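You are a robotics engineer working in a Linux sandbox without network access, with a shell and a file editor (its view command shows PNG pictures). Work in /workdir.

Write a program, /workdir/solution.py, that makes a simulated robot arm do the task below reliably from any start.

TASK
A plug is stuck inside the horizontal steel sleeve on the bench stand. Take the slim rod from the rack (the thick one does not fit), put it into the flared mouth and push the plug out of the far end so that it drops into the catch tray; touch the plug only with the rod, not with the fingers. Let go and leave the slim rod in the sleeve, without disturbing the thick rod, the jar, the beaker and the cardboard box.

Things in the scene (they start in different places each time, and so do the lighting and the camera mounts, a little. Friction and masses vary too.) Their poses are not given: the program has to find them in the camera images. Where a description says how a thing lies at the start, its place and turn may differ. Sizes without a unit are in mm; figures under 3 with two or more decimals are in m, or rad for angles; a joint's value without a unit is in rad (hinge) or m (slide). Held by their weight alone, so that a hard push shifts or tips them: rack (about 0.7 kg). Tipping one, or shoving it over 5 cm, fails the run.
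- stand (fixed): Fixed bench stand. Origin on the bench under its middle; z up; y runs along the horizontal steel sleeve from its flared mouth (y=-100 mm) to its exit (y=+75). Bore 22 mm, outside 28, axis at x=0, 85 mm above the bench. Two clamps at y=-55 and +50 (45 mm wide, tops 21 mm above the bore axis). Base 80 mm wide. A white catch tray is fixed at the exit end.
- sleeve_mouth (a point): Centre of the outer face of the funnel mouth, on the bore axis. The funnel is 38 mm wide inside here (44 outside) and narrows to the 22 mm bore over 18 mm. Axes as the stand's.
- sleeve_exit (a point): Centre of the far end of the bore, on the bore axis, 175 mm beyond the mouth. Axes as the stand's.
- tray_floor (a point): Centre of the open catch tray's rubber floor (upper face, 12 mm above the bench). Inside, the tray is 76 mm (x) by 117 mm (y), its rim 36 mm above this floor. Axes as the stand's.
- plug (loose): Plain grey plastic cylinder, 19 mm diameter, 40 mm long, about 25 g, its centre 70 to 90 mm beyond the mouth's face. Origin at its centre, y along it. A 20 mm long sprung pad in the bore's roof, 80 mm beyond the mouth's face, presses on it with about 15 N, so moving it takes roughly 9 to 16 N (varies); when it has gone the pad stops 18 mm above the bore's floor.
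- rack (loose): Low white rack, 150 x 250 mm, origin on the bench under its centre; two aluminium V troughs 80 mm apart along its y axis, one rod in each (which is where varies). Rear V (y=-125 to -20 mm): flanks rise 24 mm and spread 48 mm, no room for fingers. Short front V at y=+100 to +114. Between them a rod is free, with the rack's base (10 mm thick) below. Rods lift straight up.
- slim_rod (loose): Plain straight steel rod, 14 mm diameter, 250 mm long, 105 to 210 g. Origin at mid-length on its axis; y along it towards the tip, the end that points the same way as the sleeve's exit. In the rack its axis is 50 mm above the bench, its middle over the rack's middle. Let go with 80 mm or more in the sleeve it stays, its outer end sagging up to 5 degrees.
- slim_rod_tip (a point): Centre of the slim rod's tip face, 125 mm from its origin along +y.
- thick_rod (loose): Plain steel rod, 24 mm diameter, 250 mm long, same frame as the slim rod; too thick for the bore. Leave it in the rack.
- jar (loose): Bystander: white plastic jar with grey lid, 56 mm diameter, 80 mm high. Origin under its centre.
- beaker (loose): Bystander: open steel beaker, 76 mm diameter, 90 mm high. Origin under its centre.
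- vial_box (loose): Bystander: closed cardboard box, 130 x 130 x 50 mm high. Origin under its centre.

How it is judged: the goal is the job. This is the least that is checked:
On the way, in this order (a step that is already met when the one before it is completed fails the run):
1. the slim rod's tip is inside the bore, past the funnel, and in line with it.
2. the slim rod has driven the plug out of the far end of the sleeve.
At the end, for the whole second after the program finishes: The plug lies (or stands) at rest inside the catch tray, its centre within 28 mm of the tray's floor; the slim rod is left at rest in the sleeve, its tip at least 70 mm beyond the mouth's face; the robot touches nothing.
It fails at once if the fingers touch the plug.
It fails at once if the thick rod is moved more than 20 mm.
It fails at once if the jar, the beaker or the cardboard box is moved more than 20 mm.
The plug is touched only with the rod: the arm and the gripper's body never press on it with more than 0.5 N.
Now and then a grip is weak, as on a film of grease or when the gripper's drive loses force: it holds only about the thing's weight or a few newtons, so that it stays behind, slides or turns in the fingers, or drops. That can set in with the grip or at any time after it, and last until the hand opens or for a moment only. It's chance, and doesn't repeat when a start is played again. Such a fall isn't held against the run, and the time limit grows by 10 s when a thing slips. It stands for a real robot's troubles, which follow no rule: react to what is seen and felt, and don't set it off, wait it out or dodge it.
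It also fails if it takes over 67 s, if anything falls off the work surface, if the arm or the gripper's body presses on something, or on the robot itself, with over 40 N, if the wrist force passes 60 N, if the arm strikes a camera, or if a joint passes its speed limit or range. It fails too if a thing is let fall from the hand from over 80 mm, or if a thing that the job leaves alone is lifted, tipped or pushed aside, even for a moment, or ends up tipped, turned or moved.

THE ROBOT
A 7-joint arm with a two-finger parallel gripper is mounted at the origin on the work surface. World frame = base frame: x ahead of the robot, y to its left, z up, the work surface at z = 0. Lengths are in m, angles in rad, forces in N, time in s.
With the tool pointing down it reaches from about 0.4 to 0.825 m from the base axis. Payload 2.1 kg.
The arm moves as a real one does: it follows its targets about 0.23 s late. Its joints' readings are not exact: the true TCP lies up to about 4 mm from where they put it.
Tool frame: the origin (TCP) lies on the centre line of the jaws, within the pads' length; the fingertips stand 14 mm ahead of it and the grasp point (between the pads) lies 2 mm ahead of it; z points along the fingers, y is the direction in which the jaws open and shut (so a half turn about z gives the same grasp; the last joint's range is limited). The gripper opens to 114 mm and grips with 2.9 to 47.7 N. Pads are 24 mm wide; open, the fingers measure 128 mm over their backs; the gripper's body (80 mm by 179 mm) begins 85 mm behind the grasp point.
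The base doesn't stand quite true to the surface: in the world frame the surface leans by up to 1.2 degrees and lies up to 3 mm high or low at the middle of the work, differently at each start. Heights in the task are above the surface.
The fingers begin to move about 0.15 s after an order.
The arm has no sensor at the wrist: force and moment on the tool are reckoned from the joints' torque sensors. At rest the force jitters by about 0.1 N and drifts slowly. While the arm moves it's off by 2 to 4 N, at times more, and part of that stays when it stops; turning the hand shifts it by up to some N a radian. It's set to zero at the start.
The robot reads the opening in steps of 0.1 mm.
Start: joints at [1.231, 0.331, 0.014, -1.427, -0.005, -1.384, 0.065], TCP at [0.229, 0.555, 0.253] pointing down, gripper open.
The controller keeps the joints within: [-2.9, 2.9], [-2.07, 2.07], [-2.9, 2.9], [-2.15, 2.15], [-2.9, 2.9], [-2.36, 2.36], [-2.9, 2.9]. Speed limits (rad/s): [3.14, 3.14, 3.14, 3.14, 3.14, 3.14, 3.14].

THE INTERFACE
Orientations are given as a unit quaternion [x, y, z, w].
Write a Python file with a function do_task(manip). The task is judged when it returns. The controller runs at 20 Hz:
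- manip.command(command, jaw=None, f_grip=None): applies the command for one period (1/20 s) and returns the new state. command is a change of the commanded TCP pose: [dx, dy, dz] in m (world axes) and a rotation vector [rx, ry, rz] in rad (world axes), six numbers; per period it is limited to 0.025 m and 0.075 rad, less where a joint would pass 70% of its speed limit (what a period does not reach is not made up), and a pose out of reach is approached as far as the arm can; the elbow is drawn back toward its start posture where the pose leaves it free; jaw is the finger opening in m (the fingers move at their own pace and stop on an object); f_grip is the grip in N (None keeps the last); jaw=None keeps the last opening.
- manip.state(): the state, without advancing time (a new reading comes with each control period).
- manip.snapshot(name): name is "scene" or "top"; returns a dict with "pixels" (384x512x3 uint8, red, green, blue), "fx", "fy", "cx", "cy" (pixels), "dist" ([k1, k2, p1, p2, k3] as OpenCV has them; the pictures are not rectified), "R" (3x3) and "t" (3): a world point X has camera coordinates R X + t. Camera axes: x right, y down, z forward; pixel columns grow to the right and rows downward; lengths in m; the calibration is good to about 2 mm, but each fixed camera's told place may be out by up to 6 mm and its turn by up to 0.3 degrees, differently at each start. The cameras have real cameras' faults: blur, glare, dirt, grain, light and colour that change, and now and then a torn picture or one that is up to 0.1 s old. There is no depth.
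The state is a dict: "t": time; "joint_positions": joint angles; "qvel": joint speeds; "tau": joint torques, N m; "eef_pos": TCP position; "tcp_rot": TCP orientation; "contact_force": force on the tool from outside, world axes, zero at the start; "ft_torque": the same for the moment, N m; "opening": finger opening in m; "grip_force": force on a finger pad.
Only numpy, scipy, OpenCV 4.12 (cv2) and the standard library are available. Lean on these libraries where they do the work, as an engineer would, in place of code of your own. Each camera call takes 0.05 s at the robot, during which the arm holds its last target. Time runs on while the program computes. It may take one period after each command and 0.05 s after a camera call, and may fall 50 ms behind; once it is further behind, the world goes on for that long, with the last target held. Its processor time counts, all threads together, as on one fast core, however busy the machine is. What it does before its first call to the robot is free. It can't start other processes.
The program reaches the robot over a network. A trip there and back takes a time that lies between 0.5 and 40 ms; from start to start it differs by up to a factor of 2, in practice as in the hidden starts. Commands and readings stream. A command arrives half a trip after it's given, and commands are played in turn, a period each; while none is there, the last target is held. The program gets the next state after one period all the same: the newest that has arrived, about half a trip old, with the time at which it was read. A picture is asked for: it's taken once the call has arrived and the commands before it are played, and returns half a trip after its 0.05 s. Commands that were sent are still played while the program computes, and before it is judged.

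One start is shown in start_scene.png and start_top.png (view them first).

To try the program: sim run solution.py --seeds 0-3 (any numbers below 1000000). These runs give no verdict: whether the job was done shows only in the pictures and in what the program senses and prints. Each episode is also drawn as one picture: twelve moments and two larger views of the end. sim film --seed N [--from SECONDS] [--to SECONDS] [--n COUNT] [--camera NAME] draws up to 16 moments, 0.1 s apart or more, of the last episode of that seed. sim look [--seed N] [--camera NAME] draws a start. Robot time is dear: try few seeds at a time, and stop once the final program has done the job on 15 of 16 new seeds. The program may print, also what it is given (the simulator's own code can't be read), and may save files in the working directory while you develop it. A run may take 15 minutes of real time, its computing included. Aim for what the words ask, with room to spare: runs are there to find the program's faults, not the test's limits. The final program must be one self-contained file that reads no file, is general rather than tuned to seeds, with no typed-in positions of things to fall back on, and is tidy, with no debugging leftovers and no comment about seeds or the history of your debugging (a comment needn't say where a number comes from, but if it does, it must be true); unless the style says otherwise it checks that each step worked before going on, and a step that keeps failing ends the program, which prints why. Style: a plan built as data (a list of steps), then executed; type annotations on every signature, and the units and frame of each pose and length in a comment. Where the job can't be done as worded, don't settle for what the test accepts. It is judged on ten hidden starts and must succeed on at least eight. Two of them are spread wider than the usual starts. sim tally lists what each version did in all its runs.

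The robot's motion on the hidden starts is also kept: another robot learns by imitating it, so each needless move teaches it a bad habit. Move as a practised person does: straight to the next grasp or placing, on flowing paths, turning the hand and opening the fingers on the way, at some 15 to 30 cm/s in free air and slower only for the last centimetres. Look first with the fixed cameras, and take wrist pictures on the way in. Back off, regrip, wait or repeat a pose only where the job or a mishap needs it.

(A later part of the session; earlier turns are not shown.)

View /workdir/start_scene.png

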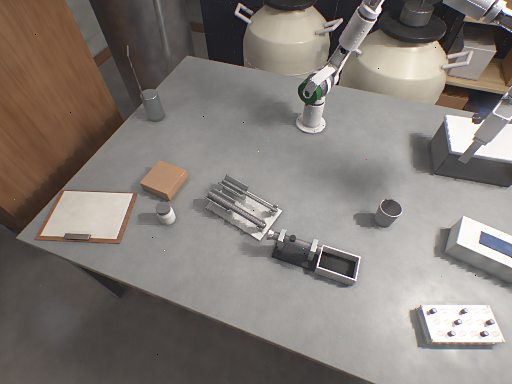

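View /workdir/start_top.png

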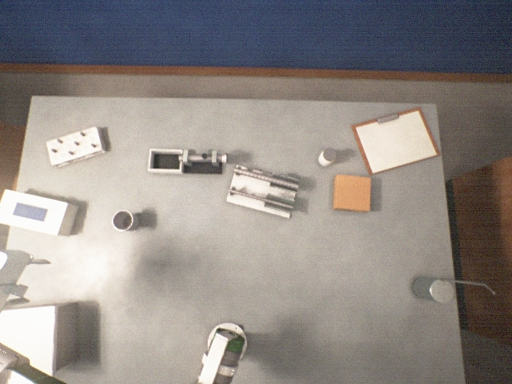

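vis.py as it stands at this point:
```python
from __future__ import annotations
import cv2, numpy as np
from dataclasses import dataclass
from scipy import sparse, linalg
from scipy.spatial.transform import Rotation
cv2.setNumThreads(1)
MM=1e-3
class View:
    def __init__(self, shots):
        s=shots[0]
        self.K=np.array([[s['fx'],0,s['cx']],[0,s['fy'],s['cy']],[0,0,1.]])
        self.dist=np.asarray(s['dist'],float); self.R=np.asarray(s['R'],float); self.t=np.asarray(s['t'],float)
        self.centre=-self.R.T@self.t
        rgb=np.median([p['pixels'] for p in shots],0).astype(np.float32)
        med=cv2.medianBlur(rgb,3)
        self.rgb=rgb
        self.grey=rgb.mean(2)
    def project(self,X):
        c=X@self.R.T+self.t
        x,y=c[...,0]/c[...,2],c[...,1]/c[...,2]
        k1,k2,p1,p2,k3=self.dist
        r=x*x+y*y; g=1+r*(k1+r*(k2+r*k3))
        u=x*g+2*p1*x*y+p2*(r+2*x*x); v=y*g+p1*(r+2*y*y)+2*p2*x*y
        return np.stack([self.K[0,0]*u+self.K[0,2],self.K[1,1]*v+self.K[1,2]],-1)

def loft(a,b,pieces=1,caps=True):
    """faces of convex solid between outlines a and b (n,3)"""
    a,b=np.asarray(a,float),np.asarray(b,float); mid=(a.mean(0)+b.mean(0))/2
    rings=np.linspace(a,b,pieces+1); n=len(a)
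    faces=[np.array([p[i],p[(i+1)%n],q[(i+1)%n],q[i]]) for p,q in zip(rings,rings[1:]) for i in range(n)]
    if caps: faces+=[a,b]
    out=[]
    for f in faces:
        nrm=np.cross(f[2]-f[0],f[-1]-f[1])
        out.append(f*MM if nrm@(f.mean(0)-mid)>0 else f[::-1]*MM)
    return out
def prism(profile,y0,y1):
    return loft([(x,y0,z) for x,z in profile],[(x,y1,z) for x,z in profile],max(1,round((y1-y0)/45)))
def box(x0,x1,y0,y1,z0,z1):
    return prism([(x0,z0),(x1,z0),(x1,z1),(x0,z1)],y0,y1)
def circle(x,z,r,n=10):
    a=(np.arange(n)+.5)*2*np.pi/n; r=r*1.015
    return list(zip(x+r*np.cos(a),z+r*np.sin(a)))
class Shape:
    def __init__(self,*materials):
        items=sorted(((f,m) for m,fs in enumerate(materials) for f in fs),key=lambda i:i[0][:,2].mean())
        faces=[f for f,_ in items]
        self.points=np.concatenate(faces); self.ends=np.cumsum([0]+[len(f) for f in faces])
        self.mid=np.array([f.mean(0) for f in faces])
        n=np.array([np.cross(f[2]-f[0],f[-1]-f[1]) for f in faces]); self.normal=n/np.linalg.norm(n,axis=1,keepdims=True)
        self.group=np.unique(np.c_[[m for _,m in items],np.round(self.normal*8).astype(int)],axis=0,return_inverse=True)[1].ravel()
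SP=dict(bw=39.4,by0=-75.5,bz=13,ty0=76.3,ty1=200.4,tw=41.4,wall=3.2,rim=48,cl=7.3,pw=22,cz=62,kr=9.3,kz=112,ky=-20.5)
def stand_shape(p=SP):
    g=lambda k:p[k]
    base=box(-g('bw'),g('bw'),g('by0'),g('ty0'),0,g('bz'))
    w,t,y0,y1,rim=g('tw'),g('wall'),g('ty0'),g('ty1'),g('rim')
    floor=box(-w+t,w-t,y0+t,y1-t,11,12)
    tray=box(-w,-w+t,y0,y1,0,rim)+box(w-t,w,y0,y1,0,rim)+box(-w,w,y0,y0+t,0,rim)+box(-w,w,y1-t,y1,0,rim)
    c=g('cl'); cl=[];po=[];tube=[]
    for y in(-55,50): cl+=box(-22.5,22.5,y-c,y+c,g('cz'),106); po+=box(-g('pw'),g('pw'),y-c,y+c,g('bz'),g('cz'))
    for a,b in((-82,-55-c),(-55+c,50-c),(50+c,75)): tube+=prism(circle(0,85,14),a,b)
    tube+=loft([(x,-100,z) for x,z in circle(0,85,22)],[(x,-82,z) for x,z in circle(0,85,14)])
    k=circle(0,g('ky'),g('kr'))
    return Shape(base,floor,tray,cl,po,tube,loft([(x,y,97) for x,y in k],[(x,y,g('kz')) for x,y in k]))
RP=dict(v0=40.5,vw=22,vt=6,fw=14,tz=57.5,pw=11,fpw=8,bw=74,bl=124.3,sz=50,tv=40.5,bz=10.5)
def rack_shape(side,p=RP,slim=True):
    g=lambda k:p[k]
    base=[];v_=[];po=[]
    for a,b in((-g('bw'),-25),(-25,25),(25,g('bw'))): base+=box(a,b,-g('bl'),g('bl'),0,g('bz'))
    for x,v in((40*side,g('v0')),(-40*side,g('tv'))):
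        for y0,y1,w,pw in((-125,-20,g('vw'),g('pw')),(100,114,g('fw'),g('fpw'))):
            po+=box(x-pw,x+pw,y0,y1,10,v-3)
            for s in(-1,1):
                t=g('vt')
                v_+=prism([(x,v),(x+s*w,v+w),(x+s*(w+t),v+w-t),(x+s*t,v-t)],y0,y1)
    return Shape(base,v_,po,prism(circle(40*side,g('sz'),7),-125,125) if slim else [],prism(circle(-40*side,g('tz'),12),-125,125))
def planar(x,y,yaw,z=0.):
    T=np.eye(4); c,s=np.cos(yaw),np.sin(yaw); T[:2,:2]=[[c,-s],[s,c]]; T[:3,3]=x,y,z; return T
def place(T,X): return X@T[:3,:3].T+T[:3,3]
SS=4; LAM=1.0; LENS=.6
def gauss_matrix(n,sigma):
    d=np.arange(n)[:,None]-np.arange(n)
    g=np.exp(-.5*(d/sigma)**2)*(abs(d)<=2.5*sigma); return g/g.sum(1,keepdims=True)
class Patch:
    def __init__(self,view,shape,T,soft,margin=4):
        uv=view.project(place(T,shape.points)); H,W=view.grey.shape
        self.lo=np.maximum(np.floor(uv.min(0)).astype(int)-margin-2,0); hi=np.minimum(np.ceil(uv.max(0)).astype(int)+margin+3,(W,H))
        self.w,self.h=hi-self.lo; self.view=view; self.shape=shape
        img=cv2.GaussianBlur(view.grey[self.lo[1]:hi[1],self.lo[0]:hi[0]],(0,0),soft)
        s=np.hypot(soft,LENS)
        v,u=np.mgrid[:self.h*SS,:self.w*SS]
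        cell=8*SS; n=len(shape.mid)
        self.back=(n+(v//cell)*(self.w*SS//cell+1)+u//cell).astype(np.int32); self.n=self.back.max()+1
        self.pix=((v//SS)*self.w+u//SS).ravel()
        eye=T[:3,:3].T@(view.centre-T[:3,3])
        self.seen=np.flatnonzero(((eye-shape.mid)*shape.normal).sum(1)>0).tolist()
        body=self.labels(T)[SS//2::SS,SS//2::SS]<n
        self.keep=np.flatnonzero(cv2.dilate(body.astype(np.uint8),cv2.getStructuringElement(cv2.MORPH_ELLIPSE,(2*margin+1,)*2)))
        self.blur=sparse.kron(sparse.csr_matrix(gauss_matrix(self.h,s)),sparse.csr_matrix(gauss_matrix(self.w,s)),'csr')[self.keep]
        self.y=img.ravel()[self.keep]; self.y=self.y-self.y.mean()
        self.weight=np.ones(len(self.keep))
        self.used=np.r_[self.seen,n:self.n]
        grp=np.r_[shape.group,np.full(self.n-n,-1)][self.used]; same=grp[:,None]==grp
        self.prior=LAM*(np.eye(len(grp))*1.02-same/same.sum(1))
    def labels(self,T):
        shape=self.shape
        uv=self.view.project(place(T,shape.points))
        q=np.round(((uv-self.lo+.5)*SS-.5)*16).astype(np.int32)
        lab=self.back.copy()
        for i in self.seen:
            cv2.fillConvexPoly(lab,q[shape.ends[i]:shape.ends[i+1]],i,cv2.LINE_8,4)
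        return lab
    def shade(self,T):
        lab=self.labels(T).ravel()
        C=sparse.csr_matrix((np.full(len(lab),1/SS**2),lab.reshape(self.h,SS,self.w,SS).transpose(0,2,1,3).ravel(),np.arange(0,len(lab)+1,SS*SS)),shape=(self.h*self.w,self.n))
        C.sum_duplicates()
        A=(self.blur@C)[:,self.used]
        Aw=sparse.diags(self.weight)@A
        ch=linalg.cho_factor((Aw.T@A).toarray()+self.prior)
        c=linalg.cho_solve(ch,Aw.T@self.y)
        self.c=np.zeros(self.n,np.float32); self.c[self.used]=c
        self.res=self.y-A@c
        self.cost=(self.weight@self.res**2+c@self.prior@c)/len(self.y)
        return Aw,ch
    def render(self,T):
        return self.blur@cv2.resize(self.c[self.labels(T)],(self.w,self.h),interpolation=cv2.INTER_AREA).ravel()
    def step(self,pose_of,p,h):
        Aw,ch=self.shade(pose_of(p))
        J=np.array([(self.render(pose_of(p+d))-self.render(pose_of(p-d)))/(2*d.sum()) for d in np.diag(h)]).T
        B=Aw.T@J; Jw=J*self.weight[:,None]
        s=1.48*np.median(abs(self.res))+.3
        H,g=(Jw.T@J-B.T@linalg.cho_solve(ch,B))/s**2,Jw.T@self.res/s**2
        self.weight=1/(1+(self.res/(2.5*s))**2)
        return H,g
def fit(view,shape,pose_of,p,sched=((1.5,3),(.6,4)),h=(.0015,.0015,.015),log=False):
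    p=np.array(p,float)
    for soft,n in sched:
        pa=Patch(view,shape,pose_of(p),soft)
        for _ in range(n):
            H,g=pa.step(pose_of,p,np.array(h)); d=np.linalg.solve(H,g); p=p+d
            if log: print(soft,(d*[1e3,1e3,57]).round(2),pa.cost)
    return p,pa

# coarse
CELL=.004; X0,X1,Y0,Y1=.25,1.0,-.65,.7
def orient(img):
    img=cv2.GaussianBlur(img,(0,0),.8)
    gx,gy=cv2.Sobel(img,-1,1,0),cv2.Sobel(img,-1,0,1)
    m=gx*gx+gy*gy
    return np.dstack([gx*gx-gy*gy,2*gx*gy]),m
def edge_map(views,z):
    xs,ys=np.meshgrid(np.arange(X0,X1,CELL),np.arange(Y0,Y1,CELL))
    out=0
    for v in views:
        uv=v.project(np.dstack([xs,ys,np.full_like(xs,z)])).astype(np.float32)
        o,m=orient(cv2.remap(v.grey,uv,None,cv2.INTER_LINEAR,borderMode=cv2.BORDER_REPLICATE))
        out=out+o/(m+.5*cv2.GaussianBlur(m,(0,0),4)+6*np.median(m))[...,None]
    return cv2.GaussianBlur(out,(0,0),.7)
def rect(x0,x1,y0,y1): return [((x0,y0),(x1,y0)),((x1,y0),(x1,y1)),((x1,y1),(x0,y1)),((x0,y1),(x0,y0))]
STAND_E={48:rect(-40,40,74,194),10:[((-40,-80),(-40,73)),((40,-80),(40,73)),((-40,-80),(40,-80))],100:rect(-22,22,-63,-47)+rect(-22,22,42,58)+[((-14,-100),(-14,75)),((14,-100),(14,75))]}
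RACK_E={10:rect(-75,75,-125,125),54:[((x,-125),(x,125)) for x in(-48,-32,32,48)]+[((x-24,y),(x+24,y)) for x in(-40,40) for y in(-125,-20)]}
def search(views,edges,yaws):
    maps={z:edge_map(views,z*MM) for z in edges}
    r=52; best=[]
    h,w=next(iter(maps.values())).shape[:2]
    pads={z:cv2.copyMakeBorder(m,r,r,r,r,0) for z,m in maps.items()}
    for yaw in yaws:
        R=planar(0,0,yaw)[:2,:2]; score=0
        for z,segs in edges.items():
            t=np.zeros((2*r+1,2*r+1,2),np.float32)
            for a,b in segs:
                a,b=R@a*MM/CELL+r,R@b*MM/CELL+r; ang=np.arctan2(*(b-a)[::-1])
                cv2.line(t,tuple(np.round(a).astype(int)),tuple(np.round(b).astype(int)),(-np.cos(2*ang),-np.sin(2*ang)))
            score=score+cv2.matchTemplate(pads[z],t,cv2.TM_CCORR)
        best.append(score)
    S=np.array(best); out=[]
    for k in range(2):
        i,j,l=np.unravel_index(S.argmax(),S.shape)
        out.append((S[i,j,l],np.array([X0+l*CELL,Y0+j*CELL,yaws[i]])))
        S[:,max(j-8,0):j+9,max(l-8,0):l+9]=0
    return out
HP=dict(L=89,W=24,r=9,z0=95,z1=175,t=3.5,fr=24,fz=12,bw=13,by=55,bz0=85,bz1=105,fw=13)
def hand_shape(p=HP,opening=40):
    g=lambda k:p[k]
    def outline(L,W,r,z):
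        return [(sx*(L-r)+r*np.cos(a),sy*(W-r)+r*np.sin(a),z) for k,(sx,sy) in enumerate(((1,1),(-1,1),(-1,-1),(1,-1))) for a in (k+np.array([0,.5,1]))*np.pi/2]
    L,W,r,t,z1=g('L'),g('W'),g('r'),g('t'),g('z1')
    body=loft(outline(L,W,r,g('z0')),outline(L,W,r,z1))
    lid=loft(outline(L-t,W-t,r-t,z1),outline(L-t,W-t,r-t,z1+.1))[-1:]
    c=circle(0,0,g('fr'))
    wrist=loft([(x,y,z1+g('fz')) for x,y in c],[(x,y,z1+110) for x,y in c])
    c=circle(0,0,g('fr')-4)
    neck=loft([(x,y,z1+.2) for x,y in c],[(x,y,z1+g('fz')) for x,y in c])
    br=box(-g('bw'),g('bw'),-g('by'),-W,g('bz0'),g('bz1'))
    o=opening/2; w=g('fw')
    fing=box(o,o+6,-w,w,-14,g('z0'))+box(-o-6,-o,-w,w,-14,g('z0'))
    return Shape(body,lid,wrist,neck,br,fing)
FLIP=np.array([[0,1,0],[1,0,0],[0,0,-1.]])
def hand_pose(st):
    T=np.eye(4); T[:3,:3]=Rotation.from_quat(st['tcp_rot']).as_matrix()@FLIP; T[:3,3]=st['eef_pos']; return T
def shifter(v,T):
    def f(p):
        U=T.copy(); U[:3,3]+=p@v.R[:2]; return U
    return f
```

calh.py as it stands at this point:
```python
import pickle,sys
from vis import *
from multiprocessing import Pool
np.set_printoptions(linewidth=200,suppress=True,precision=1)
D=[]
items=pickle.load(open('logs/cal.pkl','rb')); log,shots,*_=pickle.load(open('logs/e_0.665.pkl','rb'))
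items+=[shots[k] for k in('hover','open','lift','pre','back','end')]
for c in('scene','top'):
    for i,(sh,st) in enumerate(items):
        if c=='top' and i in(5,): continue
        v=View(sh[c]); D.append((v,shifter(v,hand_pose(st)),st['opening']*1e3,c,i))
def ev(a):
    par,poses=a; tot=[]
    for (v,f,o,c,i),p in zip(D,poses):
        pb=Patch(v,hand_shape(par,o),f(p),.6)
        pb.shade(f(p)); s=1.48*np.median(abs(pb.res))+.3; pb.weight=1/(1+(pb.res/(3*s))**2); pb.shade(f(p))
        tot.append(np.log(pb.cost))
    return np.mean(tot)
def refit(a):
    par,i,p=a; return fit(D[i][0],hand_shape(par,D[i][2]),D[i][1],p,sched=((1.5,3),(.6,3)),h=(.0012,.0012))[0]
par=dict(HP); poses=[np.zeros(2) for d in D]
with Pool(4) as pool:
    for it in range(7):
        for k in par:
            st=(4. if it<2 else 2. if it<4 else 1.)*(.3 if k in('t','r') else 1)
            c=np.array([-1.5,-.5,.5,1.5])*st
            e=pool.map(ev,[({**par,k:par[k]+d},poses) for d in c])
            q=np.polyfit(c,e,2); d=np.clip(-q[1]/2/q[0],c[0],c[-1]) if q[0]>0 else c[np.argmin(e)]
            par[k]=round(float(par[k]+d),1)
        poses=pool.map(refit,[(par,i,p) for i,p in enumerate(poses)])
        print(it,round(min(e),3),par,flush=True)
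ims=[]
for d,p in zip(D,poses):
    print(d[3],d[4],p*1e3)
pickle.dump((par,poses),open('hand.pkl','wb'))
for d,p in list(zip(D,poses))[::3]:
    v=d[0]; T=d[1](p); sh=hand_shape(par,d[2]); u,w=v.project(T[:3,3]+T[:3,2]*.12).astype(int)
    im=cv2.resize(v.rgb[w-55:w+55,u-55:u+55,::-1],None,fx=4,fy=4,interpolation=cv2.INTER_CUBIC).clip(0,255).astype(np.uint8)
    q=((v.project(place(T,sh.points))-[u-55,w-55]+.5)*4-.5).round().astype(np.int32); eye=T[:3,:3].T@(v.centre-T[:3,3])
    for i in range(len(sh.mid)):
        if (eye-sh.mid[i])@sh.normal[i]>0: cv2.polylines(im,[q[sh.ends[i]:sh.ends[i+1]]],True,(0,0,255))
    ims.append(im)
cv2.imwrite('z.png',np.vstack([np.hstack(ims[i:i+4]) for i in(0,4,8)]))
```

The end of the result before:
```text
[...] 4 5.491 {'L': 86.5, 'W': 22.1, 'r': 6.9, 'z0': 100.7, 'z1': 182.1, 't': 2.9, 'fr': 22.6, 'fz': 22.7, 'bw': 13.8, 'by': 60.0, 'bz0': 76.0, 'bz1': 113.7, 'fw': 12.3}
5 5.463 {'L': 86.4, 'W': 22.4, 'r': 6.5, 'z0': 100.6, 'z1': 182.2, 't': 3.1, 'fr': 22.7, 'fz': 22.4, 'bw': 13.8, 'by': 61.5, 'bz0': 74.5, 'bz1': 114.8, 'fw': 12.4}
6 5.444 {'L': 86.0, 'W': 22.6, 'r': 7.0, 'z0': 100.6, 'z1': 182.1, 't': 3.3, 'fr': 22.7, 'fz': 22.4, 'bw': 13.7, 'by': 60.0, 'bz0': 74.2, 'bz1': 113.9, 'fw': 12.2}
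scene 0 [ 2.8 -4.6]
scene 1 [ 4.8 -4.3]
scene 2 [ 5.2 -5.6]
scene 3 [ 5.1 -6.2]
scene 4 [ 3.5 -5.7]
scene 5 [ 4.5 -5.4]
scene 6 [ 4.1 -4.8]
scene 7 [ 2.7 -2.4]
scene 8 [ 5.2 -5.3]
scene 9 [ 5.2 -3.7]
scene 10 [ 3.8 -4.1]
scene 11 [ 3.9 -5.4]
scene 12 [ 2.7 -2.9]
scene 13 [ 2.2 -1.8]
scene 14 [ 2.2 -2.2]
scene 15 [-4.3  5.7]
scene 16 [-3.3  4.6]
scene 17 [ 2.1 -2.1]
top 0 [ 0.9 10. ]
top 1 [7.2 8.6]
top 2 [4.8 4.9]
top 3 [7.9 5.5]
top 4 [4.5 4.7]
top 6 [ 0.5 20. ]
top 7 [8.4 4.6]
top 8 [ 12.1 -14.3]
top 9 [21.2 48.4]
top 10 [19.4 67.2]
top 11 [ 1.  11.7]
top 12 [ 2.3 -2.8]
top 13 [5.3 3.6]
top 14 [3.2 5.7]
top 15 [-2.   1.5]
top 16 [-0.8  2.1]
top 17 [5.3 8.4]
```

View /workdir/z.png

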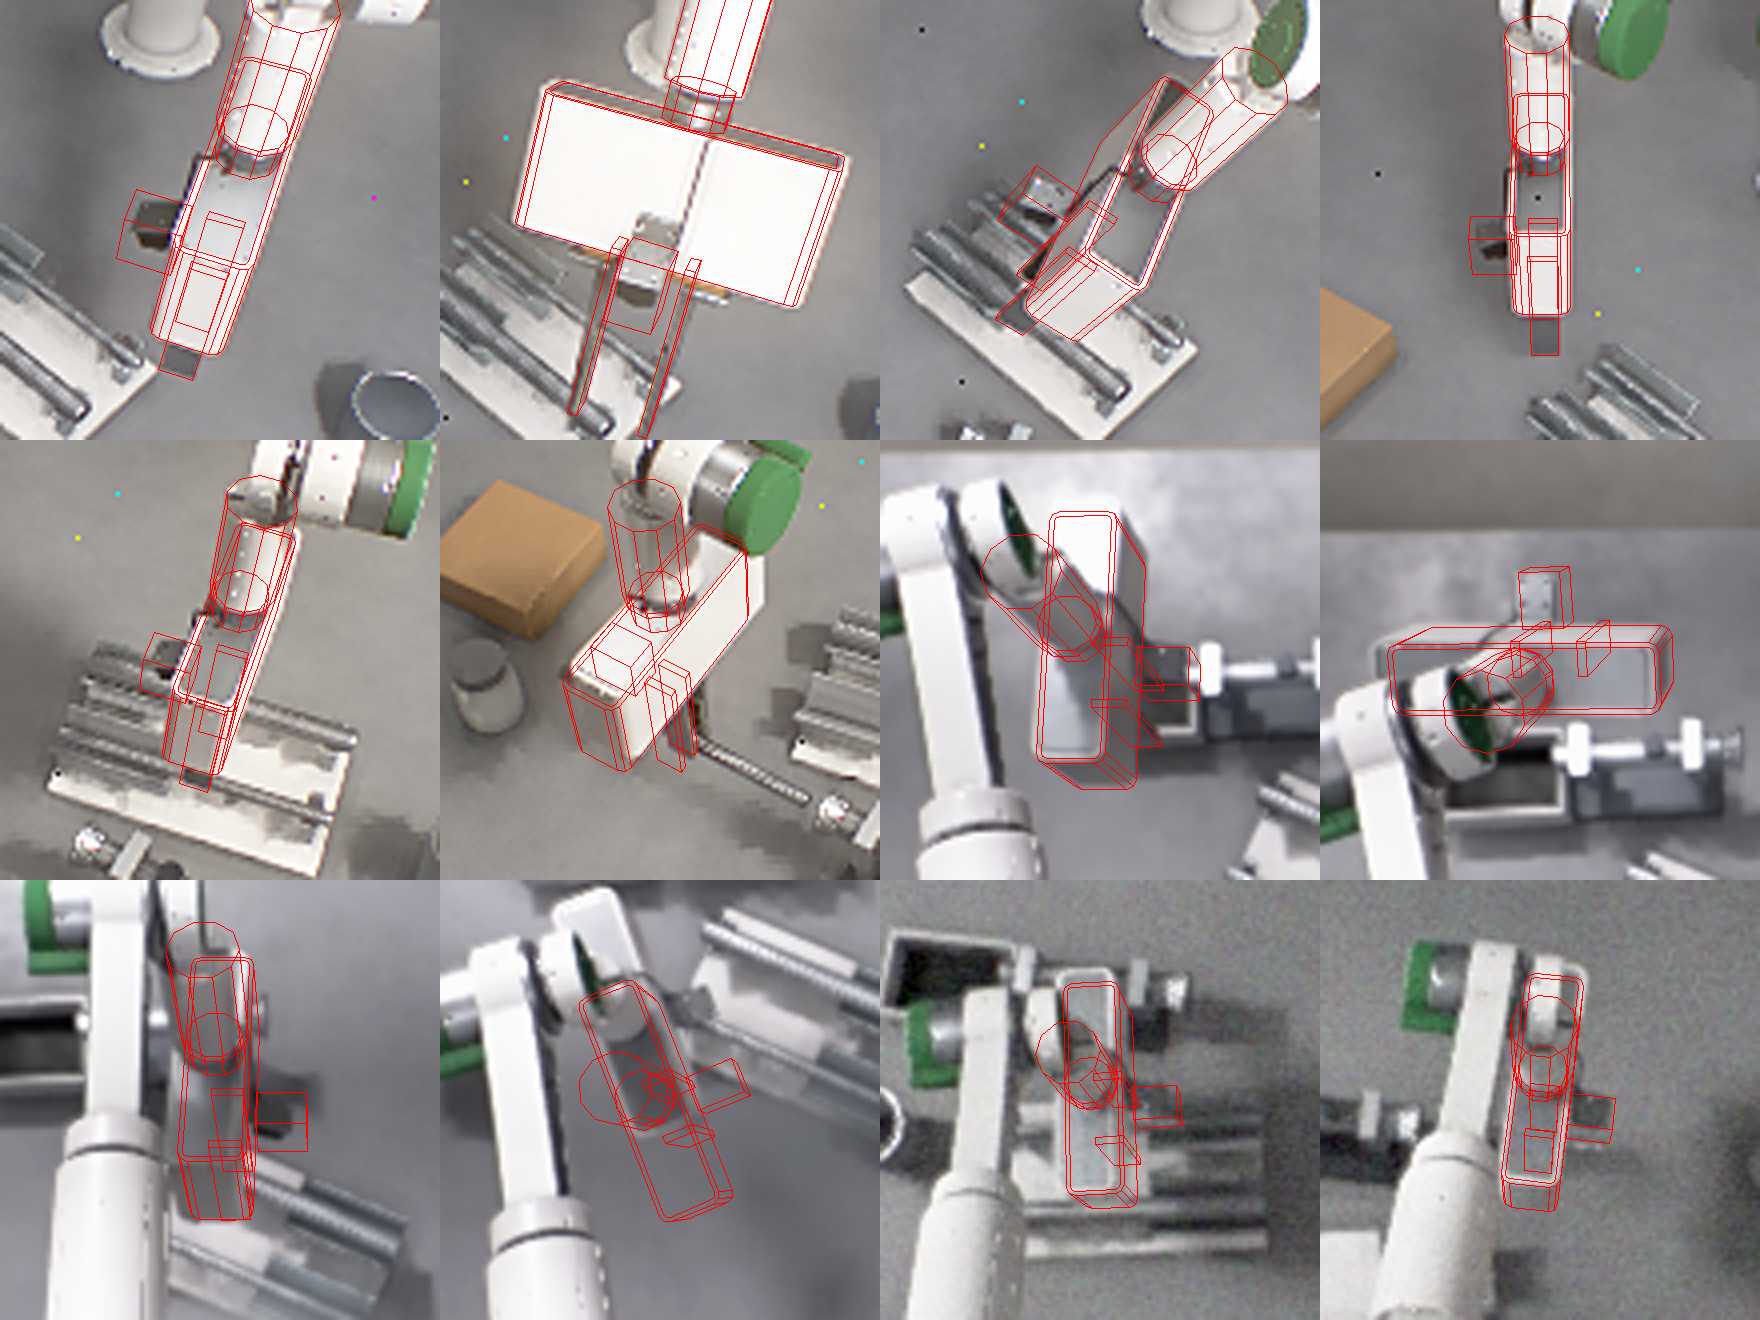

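```bash
cd /workdir; export OMP_NUM_THREADS=1 OPENBLAS_NUM_THREADS=1; python3 - <<'E'
s=open('vis.py').read()
s=s.replace("        self.grey=rgb.mean(2)\n","        self.grey=rgb.mean(2); self.ref=None\n    def behind(self,o):\n        self.ref=o.grey*np.median(self.grey[::4,::4]/(o.grey[::4,::4]+1e-3)); return self\n")
s=s.replace("self.y=img.ravel()[self.keep]; self.y=self.y-self.y.mean()","""self.y=img.ravel()[self.keep]; m=self.y.mean(); self.y=self.y-m; self.nf=n
        self.ref=0*self.y if view.ref is None else cv2.GaussianBlur(view.ref[self.lo[1]:hi[1],self.lo[0]:hi[0]],(0,0),soft).ravel()[self.keep]-m""")
s=s.replace("        c=linalg.cho_solve(ch,Aw.T@self.y)","        y=self.y-self.ref*(A@(self.used>=self.nf))\n        c=linalg.cho_solve(ch,Aw.T@y)").replace("self.res=self.y-A@c","self.res=y-A@c")
s=s.replace("        return self.blur@cv2.resize(self.c[self.labels(T)],(self.w,self.h),interpolation=cv2.INTER_AREA).ravel()","""        lab=self.labels(T); f=lambda a:self.blur@cv2.resize(a,(self.w,self.h),interpolation=cv2.INTER_AREA).ravel()
        return f(self.c[lab])+(0 if self.view.ref is None else self.ref*f((lab>=self.nf).astype(np.float32)))""")
s=s.replace("HP=dict(L=89,W=24,r=9,z0=95,z1=175,t=3.5,fr=24,fz=12,bw=13,by=55,bz0=85,bz1=105,fw=13)","HP=dict(L=87,W=23,r=7.5,z0=100.6,z1=182,t=3.3,fr=23,fz=22,bw=12,by=56,bz0=85,bz1=108,fw=12.2)")
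s+='''
from scipy import ndimage
def rim_search(v,T,p=HP):
    L,W,z=p['L']-p['t']/2,p['W']-p['t']/2,p['z1']
    xs=np.r_[-L+7:-30:3,30:L-7:3]; ys=np.arange(-W+6,W-5,1.5)
    P=[(x,s*W,z) for x in xs for s in(-1,1)]+[(s*L,y,z) for y in ys for s in(-1,1)]
    N=[(0,s,0) for x in xs for s in(-1,1)]+[(s,0,0) for y in ys for s in(-1,1)]
    P,N=np.array(P)*MM,np.array(N)*MM
    d=np.arange(-14,14.1,.7)*MM; S=np.stack(np.meshgrid(d,d),-1).reshape(-1,2)
    c=place(T,P.mean(0)); sh=v.project(c+S@v.R[:2])-v.project(c)
    g=cv2.GaussianBlur(v.grey,(0,0),.5)
    def at(k):
        uv=(v.project(place(T,P+k*N))[None]+sh[:,None]).astype(np.float32)
        return cv2.remap(g,uv,None,cv2.INTER_LINEAR)
    mid=at(0)
    sc=(np.tanh((mid-at(-5))/25)+np.tanh((mid-at(5))/25)).mean(1)
    return S[sc.argmax()],sc.max()
'''
open('vis.py','w').write(s)
s=open('calh.py').read()
s=s.replace("v=View(sh[c]);","v=View(sh[c]).behind(View(pickle.load(open('data/s022.pkl' if i<12 else 'data/s002.pkl','rb'))[1][c]));")
s=s.replace("poses=[np.zeros(2) for d in D]","r0=[rim_search(d[0],d[1](np.zeros(2))) for d in D]; poses=[r[0] for r in r0]").replace("sched=((1.5,3),(.6,3))","sched=((.6,5),)").replace("print(d[3],d[4],p*1e3)","print(d[3],d[4],p*1e3,rim_search(d[0],d[1](np.zeros(2)),par)[0]*1e3,'%.2f'%rim_search(d[0],d[1](np.zeros(2)),par)[1])").replace("4. if it<2 else 2. if it<4","2. if it<2").replace("range(7)","range(5)")
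open('calh.py','w').write(s)
E
python3 calh.py
```

```text
0 5.433 {'L': 88.8, 'W': 22.9, 'r': 8.4, 'z0': 101.3, 'z1': 181.6, 't': 3.5, 'fr': 23.3, 'fz': 21.9, 'bw': 13.5, 'by': 58.4, 'bz0': 88.0, 'bz1': 107.1, 'fw': 13.2}
1 5.356 {'L': 89.0, 'W': 23.1, 'r': 7.8, 'z0': 101.0, 'z1': 181.7, 't': 3.9, 'fr': 23.4, 'fz': 22.0, 'bw': 14.1, 'by': 57.4, 'bz0': 91.0, 'bz1': 104.3, 'fw': 12.9}
2 5.341 {'L': 89.0, 'W': 23.2, 'r': 7.3, 'z0': 100.8, 'z1': 181.5, 't': 4.2, 'fr': 23.4, 'fz': 21.7, 'bw': 14.0, 'by': 57.3, 'bz0': 91.8, 'bz1': 104.4, 'fw': 12.2}
3 5.324 {'L': 88.9, 'W': 23.3, 'r': 7.8, 'z0': 100.3, 'z1': 181.3, 't': 3.8, 'fr': 23.2, 'fz': 21.6, 'bw': 14.0, 'by': 56.2, 'bz0': 93.0, 'bz1': 105.0, 'fw': 12.4}
4 5.308 {'L': 88.9, 'W': 23.3, 'r': 8.2, 'z0': 100.0, 'z1': 181.1, 't': 3.7, 'fr': 23.2, 'fz': 21.4, 'bw': 14.5, 'by': 56.4, 'bz0': 94.5, 'bz1': 104.3, 'fw': 12.5}
scene 0 [ 3.4 -6.7] [ 3.5 -7.7] 0.96
scene 1 [ 4.3 -6.3] [ 4.2 -7. ] 1.33
scene 2 [ 4.8 -6.7] [ 4.2 -6.3] 1.78
scene 3 [ 4.5 -7.7] [ 4.9 -7.7] 1.00
scene 4 [ 4.  -7.6] [ 4.9 -7.7] 0.82
scene 5 [ 4.2 -6.7] [ 4.9 -7. ] 1.13
scene 6 [ 5.1 -6.5] [ 5.6 -7. ] 1.33
scene 7 [ 3.5 -5. ] [ 3.5 -5.6] 1.03
scene 8 [ 5.7 -6.6] [ 6.3 -6.3] 1.46
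scene 9 [ 5.3 -6. ] [ 4.2 -5.6] 0.94
scene 10 [ 4.1 -6.1] [ 3.5 -7.7] 0.99
scene 11 [ 4.4 -6.9] [ 5.6 -6.3] 1.45
scene 12 [ 3.7 -5.5] [ 4.9 -5.6] 1.07
scene 13 [ 3.8 -5.7] [ 5.6 -6.3] 1.09
scene 14 [ 3.5 -5.7] [ 5.6 -7. ] 1.16
scene 15 [ 0.6 -2. ] [ 4.9 -5.6] 0.54
scene 16 [ 1.1 -2.6] [ 11.2 -12.6] 0.56
scene 17 [ 3.5 -5. ] [ 5.6 -6.3] 0.91
top 0 [-0.3  6.7] [-1.4  4.9] 0.69
top 1 [5.1 6.9] [-0.7  5.6] 0.67
top 2 [2.8 3.3] [1.4 4.2] 0.41
top 3 [3.9 5.4] [-0.   3.5] 0.82
top 4 [3.2 5.7] [2.1 5.6] 1.11
top 6 [-0.3  5.2] [-0.   2.8] 1.28
top 7 [-6.3  5. ] [2.1 4.9] 0.68
top 8 [4.1 3.1] [2.1 4.2] 1.17
top 9 [17.9 38.8] [0.7 5.6] 0.72
top 10 [12.2 33. ] [0.7 6.3] 0.96
top 11 [0.8 3.8] [-0.   3.5] 0.64
top 12 [-1.5 -3.1] [-2.8 -3.5] 1.19
top 13 [-1.  -3.6] [-2.1 -2.8] 1.14
top 14 [-1.8 -2.2] [-2.8 -2.8] 1.17
top 15 [-1.5 -2.6] [-0.7 -3.5] 0.96
top 16 [-0.8 -2.5] [-0.7 -4.2] 1.11
top 17 [-0.9 -3.1] [-0.7 -4.2] 1.49
```

```bash
cd /workdir; export OMP_NUM_THREADS=1 OPENBLAS_NUM_THREADS=1; python3 - <<'E'
s=open('vis.py').read()
s=s.replace("HP=dict(L=87,W=23,r=7.5,z0=100.6,z1=182,t=3.3,fr=23,fz=22,bw=12,by=56,bz0=85,bz1=108,fw=12.2)","HP=dict(L=89,W=23.3,r=8,z0=100.3,z1=181.3,t=3.8,fr=23.2,fz=21.5,bw=14,by=56,bz0=92,bz1=105,fw=12.4)")
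s=s.replace("""    body=loft(outline(L,W,r,g('z0')),outline(L,W,r,z1))
    lid=loft(outline(L-t,W-t,r-t,z1),outline(L-t,W-t,r-t,z1+.1))[-1:]
""","""    def slices(L,W,r,z0,z1):
        xs=[-L,-L+.3*r,-L+r,-55,-25,25,55,L-r,L-.3*r,L]; ws=[W-r,W-.3*r]+[W]*6+[W-.3*r,W-r]
        ring=[[(x,-w,z0),(x,w,z0),(x,w,z1),(x,-w,z1)] for x,w in zip(xs,ws)]
        return [f for a,b in zip(ring,ring[1:]) for f in loft(a,b,caps=False)]+[np.array(ring[0][::-1])*MM,np.array(ring[-1])*MM]
    body=slices(L,W,r,g('z0'),z1)
    lid=slices(L-t,W-t,r-t,z1,z1+.1)[2:-2:4]
""")
s=s.replace("d=np.linalg.solve(H,g); p=p+d","d=np.linalg.solve(H,g); p=p+d/max(1,np.max(abs(d)/np.array(h))/(3*soft))")
s+='''
def edge_search(v,T,p=HP,up=4,reach=5):
    def outline(L,W,r,z):
        return [(sx*(L-r)+r*np.cos(a),sy*(W-r)+r*np.sin(a),z) for k,(sx,sy) in enumerate(((1,1),(-1,1),(-1,-1),(1,-1))) for a in (k+np.array([0,.5,1]))*np.pi/2]
    L,W,r,t=p['L']+.4,p['W']+.4,p['r'],p['t']
    body=v.project(place(T,np.array(outline(L,W,r,p['z0'])+outline(L,W,r,p['z1']))*MM))
    rim=v.project(place(T,np.array(outline(L,W,r,p['z1']))*MM))
    lid=v.project(place(T,np.array(outline(L-t,W-t,r-t,p['z1']))*MM))
    lo=np.floor(body.min(0)).astype(int)-3; hi=np.ceil(body.max(0)).astype(int)+4
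    tm=np.zeros((hi-lo)[::-1]*up,np.float32)
    for poly,val in((body,.7),(rim,1.2),(lid,.3)):
        cv2.fillConvexPoly(tm,cv2.convexHull(np.round(((poly-lo+.5)*up-.5)*16).astype(np.int32)),val,cv2.LINE_8,4)
    def grad(a): return np.dstack(np.gradient(a))
    tm=grad(cv2.GaussianBlur(tm,(0,0),.7*up))
    im=v.grey[lo[1]-reach:hi[1]+reach,lo[0]-reach:hi[0]+reach]
    g=grad(cv2.GaussianBlur(cv2.resize(im,None,fx=up,fy=up,interpolation=cv2.INTER_CUBIC),(0,0),.4*up))*up
    n=np.linalg.norm(g,axis=2,keepdims=True); g/=n+EPS
    sc=cv2.matchTemplate(g,tm,cv2.TM_CCORR)/np.linalg.norm(tm,axis=2).sum()
    _,best,_,at=cv2.minMaxLoc(sc)
    depth=(v.R@place(T,np.array([0,0,.16]))+v.t)[2]
    return (np.array(at)/up-reach)*depth/v.K[0,0],best
EPS=25
'''
open('vis.py','w').write(s)
s=open('calh.py').read()
s=s[:s.index('def ev')]+'''
for v,f,o,c,i in D:
    T=f(np.zeros(2)); p,sc=edge_search(v,T)
    q,pa=fit(v,hand_shape(HP,o),f,p,sched=((.6,5),),h=(.0012,.0012))
    print(c,i,p*1e3,'%.2f'%sc,q*1e3)
'''
open('th.py','w').write(s)
E
python3 th.py
```

```text
scene 0 [ 4.2 -7.8] 0.34 [ 3.5 -6.8]
scene 1 [ 4.2 -7.2] 0.35 [ 4.4 -6.3]
scene 2 [ 4.8 -6.6] 0.44 [ 4.7 -6.7]
scene 3 [ 5.2 -7.6] 0.47 [ 4.4 -7.5]
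scene 4 [ 4.7 -8.1] 0.41 [ 3.9 -7.3]
scene 5 [ 4.8 -7.5] 0.48 [ 4.2 -6.6]
scene 6 [ 6.  -7.3] 0.30 [ 5.2 -6.5]
scene 7 [ 4.8 -7.6] 0.28 [ 3.7 -5.3]
scene 8 [ 6.2 -6.9] 0.49 [ 5.5 -6.5]
scene 9 [ 5.6 -7.2] 0.45 [ 5.3 -5.9]
scene 10 [ 3.7 -8.2] 0.29 [ 3.9 -6.2]
scene 11 [ 4.8 -7.6] 0.42 [ 4.6 -6.9]
scene 12 [ 5.1 -7.2] 0.28 [ 3.6 -5.8]
scene 13 [ 4.5 -7.6] 0.28 [ 3.5 -5.9]
scene 14 [ 4.9 -8.3] 0.29 [ 3.4 -6. ]
scene 15 [ 5.  -6.5] 0.24 [ 4.  -6.2]
scene 16 [ 5.1 -6.5] 0.21 [ 4.3 -6.2]
scene 17 [ 4.5 -7.1] 0.28 [ 3.9 -5.5]
top 0 [-2.  13.3] 0.07 [-0.  10.7]
top 1 [-0.7  4.7] 0.16 [1.4 5.5]
top 2 [-12.   4.] 0.08 [-10.4   3.6]
top 3 [-0.6  3.2] 0.21 [1.6 4.9]
top 4 [1.9 5.2] 0.14 [3. 5.]
top 6 [-0.7  2.9] 0.21 [-0.3  4.2]
top 7 [ 0.  14.1] 0.13 [ 0.5 10.3]
top 8 [1.5 3.6] 0.23 [3.7 5. ]
top 9 [1.4 5.8] 0.19 [1.9 4.3]
top 10 [0.  4.3] 0.23 [1.1 3.4]
top 11 [1.4 2.2] 0.10 [1.7 3. ]
top 12 [-3.1 -3.1] 0.19 [-1.7 -3. ]
top 13 [-3.2 -4. ] 0.19 [-1.2 -3.6]
top 14 [-2.2 -3.7] 0.15 [-1.7 -2.7]
top 15 [-0.8 -4.7] 0.26 [-1.4 -2.5]
top 16 [-0.8 -4.8] 0.28 [-1. -3.]
top 17 [-1.5 -4.4] 0.29 [-1.4 -2.8]
```

```bash
cd /workdir; python3 - <<'E'
import pickle,glob
from vis import *
np.set_printoptions(linewidth=200,suppress=True,precision=2)
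s0=pickle.load(open('data/s022.pkl','rb'))[0]; print(s0['eef_pos']*1e3)
P=[(.6,.15,.25)]*3+[(.7,.1,.3)]*2+[(.6,0,.2)]*2+[(.5,0,.2),(.5,-.15,.15),(.45,-.15,.15),(.45,.1,.15),(.55,.1,.17)]
for p,(sh,st) in zip(P,pickle.load(open('logs/cal.pkl','rb'))): print((st['eef_pos']-p)*1e3,st['joint_positions'],st['contact_force'])
A=np.array([pickle.load(open(f,'rb'))[0]['eef_pos'] for f in sorted(glob.glob('data/s*.pkl'))])*1e3
print(A.mean(0),A.std(0))
A=np.array([pickle.load(open(f,'rb'))[0]['joint_positions'] for f in sorted(glob.glob('data/s*.pkl'))])
print((A-[1.231, 0.331, 0.014, -1.427, -0.005, -1.384, 0.065])*1e3)
E
```

```text
[225.23 557.33 252.22]
[ 2.25 -2.43 -0.07] [ 0.38  0.4  -0.11 -1.35  0.04 -1.4  -1.3 ] [-0.15 -1.1   0.39]
[ 3.47 -2.55  0.36] [ 0.27  0.37  0.04 -1.38 -0.02 -1.39 -2.06] [ 1.55 -0.86  1.25]
[ 3.36 -2.53  0.31] [ 0.19  0.35  0.15 -1.4  -0.05 -1.39 -2.8 ] [ 1.25 -0.02  0.55]
[ 3.14 -1.45  0.26] [ 0.19  0.21  0.07 -1.58 -0.18 -0.84 -2.81] [0.63 1.21 1.17]
[ 3.07 -1.05  0.19] [ 0.36  0.25 -0.14 -1.55 -0.12 -0.83 -1.28] [ 1.28 -0.76 -0.41]
[ 4.6  -2.44  0.79] [-0.19  0.41  0.02 -1.47  0.43 -1.35 -1.85] [-0.99 -0.64  0.06]
[ 3.16 -2.64  0.21] [ 0.34  0.43 -0.09 -1.52 -0.4  -1.32 -1.19] [-1.04 -0.72  0.99]
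[ 3.59 -2.26  0.25] [ 0.08  0.4  -0.02 -1.49  0.02 -1.59 -1.52] [ 0.29 -1.17 -0.05]
[ 2.56 -2.26  0.38] [-0.1   0.27 -0.15 -1.75  0.04 -1.12 -1.43] [-0.69  0.55  0.28]
[ 3.48 -2.53  0.34] [-0.19  0.17 -0.06 -1.88  0.01 -1.09 -2.23] [-0.17 -0.54  0.05]
[ 3.31 -2.85  0.28] [ 0.22  0.11  0.08 -1.94 -0.01 -1.08 -1.66] [ 0.49 -0.23  0.08]
[ 3.01 -2.64  0.35] [ 0.27  0.31 -0.03 -1.65  0.   -1.18 -0.93] [-0.85  0.1   0.45]
[225.93 556.56 250.66] [0.84 0.85 1.22]
[[ 1.29 -0.4   3.4  -0.29  0.47  3.67  1.82]
 [ 1.61  3.75  3.36 -0.4   4.85  3.64  1.83]
 [-0.31 -0.38  3.26 -4.58  4.8   3.78  1.13]
 [-1.58 -0.35  3.05 -0.33  4.83  3.71 -0.72]
 [ 1.4   3.74  3.41 -0.29  0.37  3.63  1.93]
 [ 1.45 -0.41  3.39 -0.33  4.92  3.69  1.63]
 [ 1.49 -0.4   3.39 -0.31  4.87  3.68  2.01]
 [-0.91 -0.39  3.19 -0.33  4.77  3.72  0.99]
 [ 1.29  3.75  3.25 -0.29  4.93  3.72  1.29]
 [ 1.43  3.72  3.46 -0.27  4.87  2.42  1.65]
 [ 1.59  3.76  3.36 -4.41  4.81  3.7   2.35]
 [-1.21  3.76  3.19 -0.41  4.87  3.67 -0.43]
 [-1.16 -0.37  3.04 -4.51  0.57  3.7  -0.48]
 [ 1.35 -0.4   3.36 -4.45  4.96  3.69  1.86]
 [-1.2  -0.37  3.14 -4.51  4.93  3.66 -0.52]
 [-0.28 -0.39  3.24 -4.58  4.8   3.76  1.16]
 [-0.43  3.77  3.24 -0.33  5.    3.66  0.28]
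 [-0.52 -0.39  3.25 -0.27  4.82  3.78  1.18]
 [-1.15  3.8   3.07 -0.31  4.9   3.75 -0.7 ]
 [-1.5  -0.4   3.18 -4.57  4.87  3.75  0.15]
 [-1.29  3.76  3.05 -0.37  4.85  3.22 -1.52]
 [ 1.72  3.73  3.44 -0.32  4.95  0.97  1.65]
 [ 1.25 -0.37  3.35 -0.31  4.89  3.5   1.2 ]
 [-1.38 -0.37  3.19 -0.32  4.96  2.46 -0.86]]
```

```bash
cd /workdir; python3 - <<'E'
import pickle,glob
from vis import *
np.set_printoptions(linewidth=200,suppress=True,precision=2)
bad=[]
for f in sorted(glob.glob('data/s*.pkl')):
    s,sh=pickle.load(open(f,'rb')); o=[]
    for c in sh:
        G=np.array([cv2.GaussianBlur(p['pixels'].mean(2),(0,0),1) for p in sh[c]]); m=np.median(G,0)
        for g in G:
            k=g.mean()/m.mean(); d=abs(g/k-m); n=(d>12).sum(); o.append('%.2f/%d'%(k,n))
            if n>300: bad.append(np.hstack([g,d*6]))
    print(f[-7:-4],o)
if bad: cv2.imwrite('z.png',np.vstack(bad[:4]).clip(0,255).astype(np.uint8))
print(len(bad))
E
```

```text
000 ['1.02/0', '1.00/0', '1.00/0', '0.94/1000', '0.98/52823', '1.02/1622', '1.00/2819', '1.00/47346']
001 ['1.00/0', '1.00/0', '0.96/0', '1.00/0', '1.01/0', '0.99/0', '1.01/5', '0.99/8']
002 ['0.99/6', '0.99/1', '1.02/0', '1.02/0', '1.00/0', '1.00/4']
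003 ['1.00/0', '1.12/1779', '0.92/61', '1.02/1', '1.00/0', '1.00/0']
004 ['1.03/42', '0.98/0', '1.03/8', '1.00/20', '1.00/0', '0.99/46']
005 ['1.00/1', '0.99/0', '1.05/2651', '1.00/116', '1.00/41', '1.00/94']
006 ['0.93/1911', '1.02/41', '1.01/49', '1.00/0', '1.00/0', '1.00/0']
007 ['0.99/0', '1.12/91', '1.00/0', '0.99/3', '1.00/0', '1.01/0']
008 ['1.11/40289', '0.95/81', '1.00/0', '1.00/0', '1.00/0', '1.00/0']
009 ['1.01/391', '1.01/451', '0.96/777', '1.00/14', '0.98/1', '1.00/0']
010 ['1.01/0', '1.00/2', '0.89/3267', '0.98/0', '1.00/0', '1.02/0']
011 ['1.01/72722', '0.96/34389', '1.07/109842', '1.00/0', '0.99/1', '1.02/1']
012 ['1.00/0', '1.00/0', '1.02/5', '1.00/0', '1.00/0', '1.00/0']
013 ['0.98/0', '1.01/1', '1.01/1', '1.00/0', '0.97/0', '1.00/7']
014 ['0.86/121035', '1.03/4811', '1.07/42196', '1.00/81659', '0.99/6434', '1.01/80527']
015 ['0.79/3099', '1.00/0', '1.00/0', '0.97/0', '1.02/0', '1.00/0']
016 ['1.08/450', '1.00/0', '0.88/762', '1.00/0', '1.00/0', '0.99/0']
017 ['0.99/5', '1.00/0', '1.02/0', '1.00/0', '1.00/0', '1.00/0']
018 ['0.96/0', '1.00/33', '1.00/4', '1.01/9298', '1.00/0', '0.98/10935']
019 ['1.00/0', '1.02/0', '1.00/0', '1.00/0', '1.01/0', '0.99/0']
020 ['0.99/110759', '0.99/20065', '1.02/112890', '1.01/4', '1.00/1', '1.00/0']
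021 ['1.00/0', '1.00/3', '1.08/42', '1.01/0', '1.00/0', '1.00/0']
022 ['0.95/85507', '1.04/17828', '0.94/87349', '1.00/0', '1.00/0', '1.00/1']
023 ['1.00/0', '1.00/0', '0.99/0', '0.99/4', '1.00/2', '0.99/0']
33
```

View /workdir/z.png

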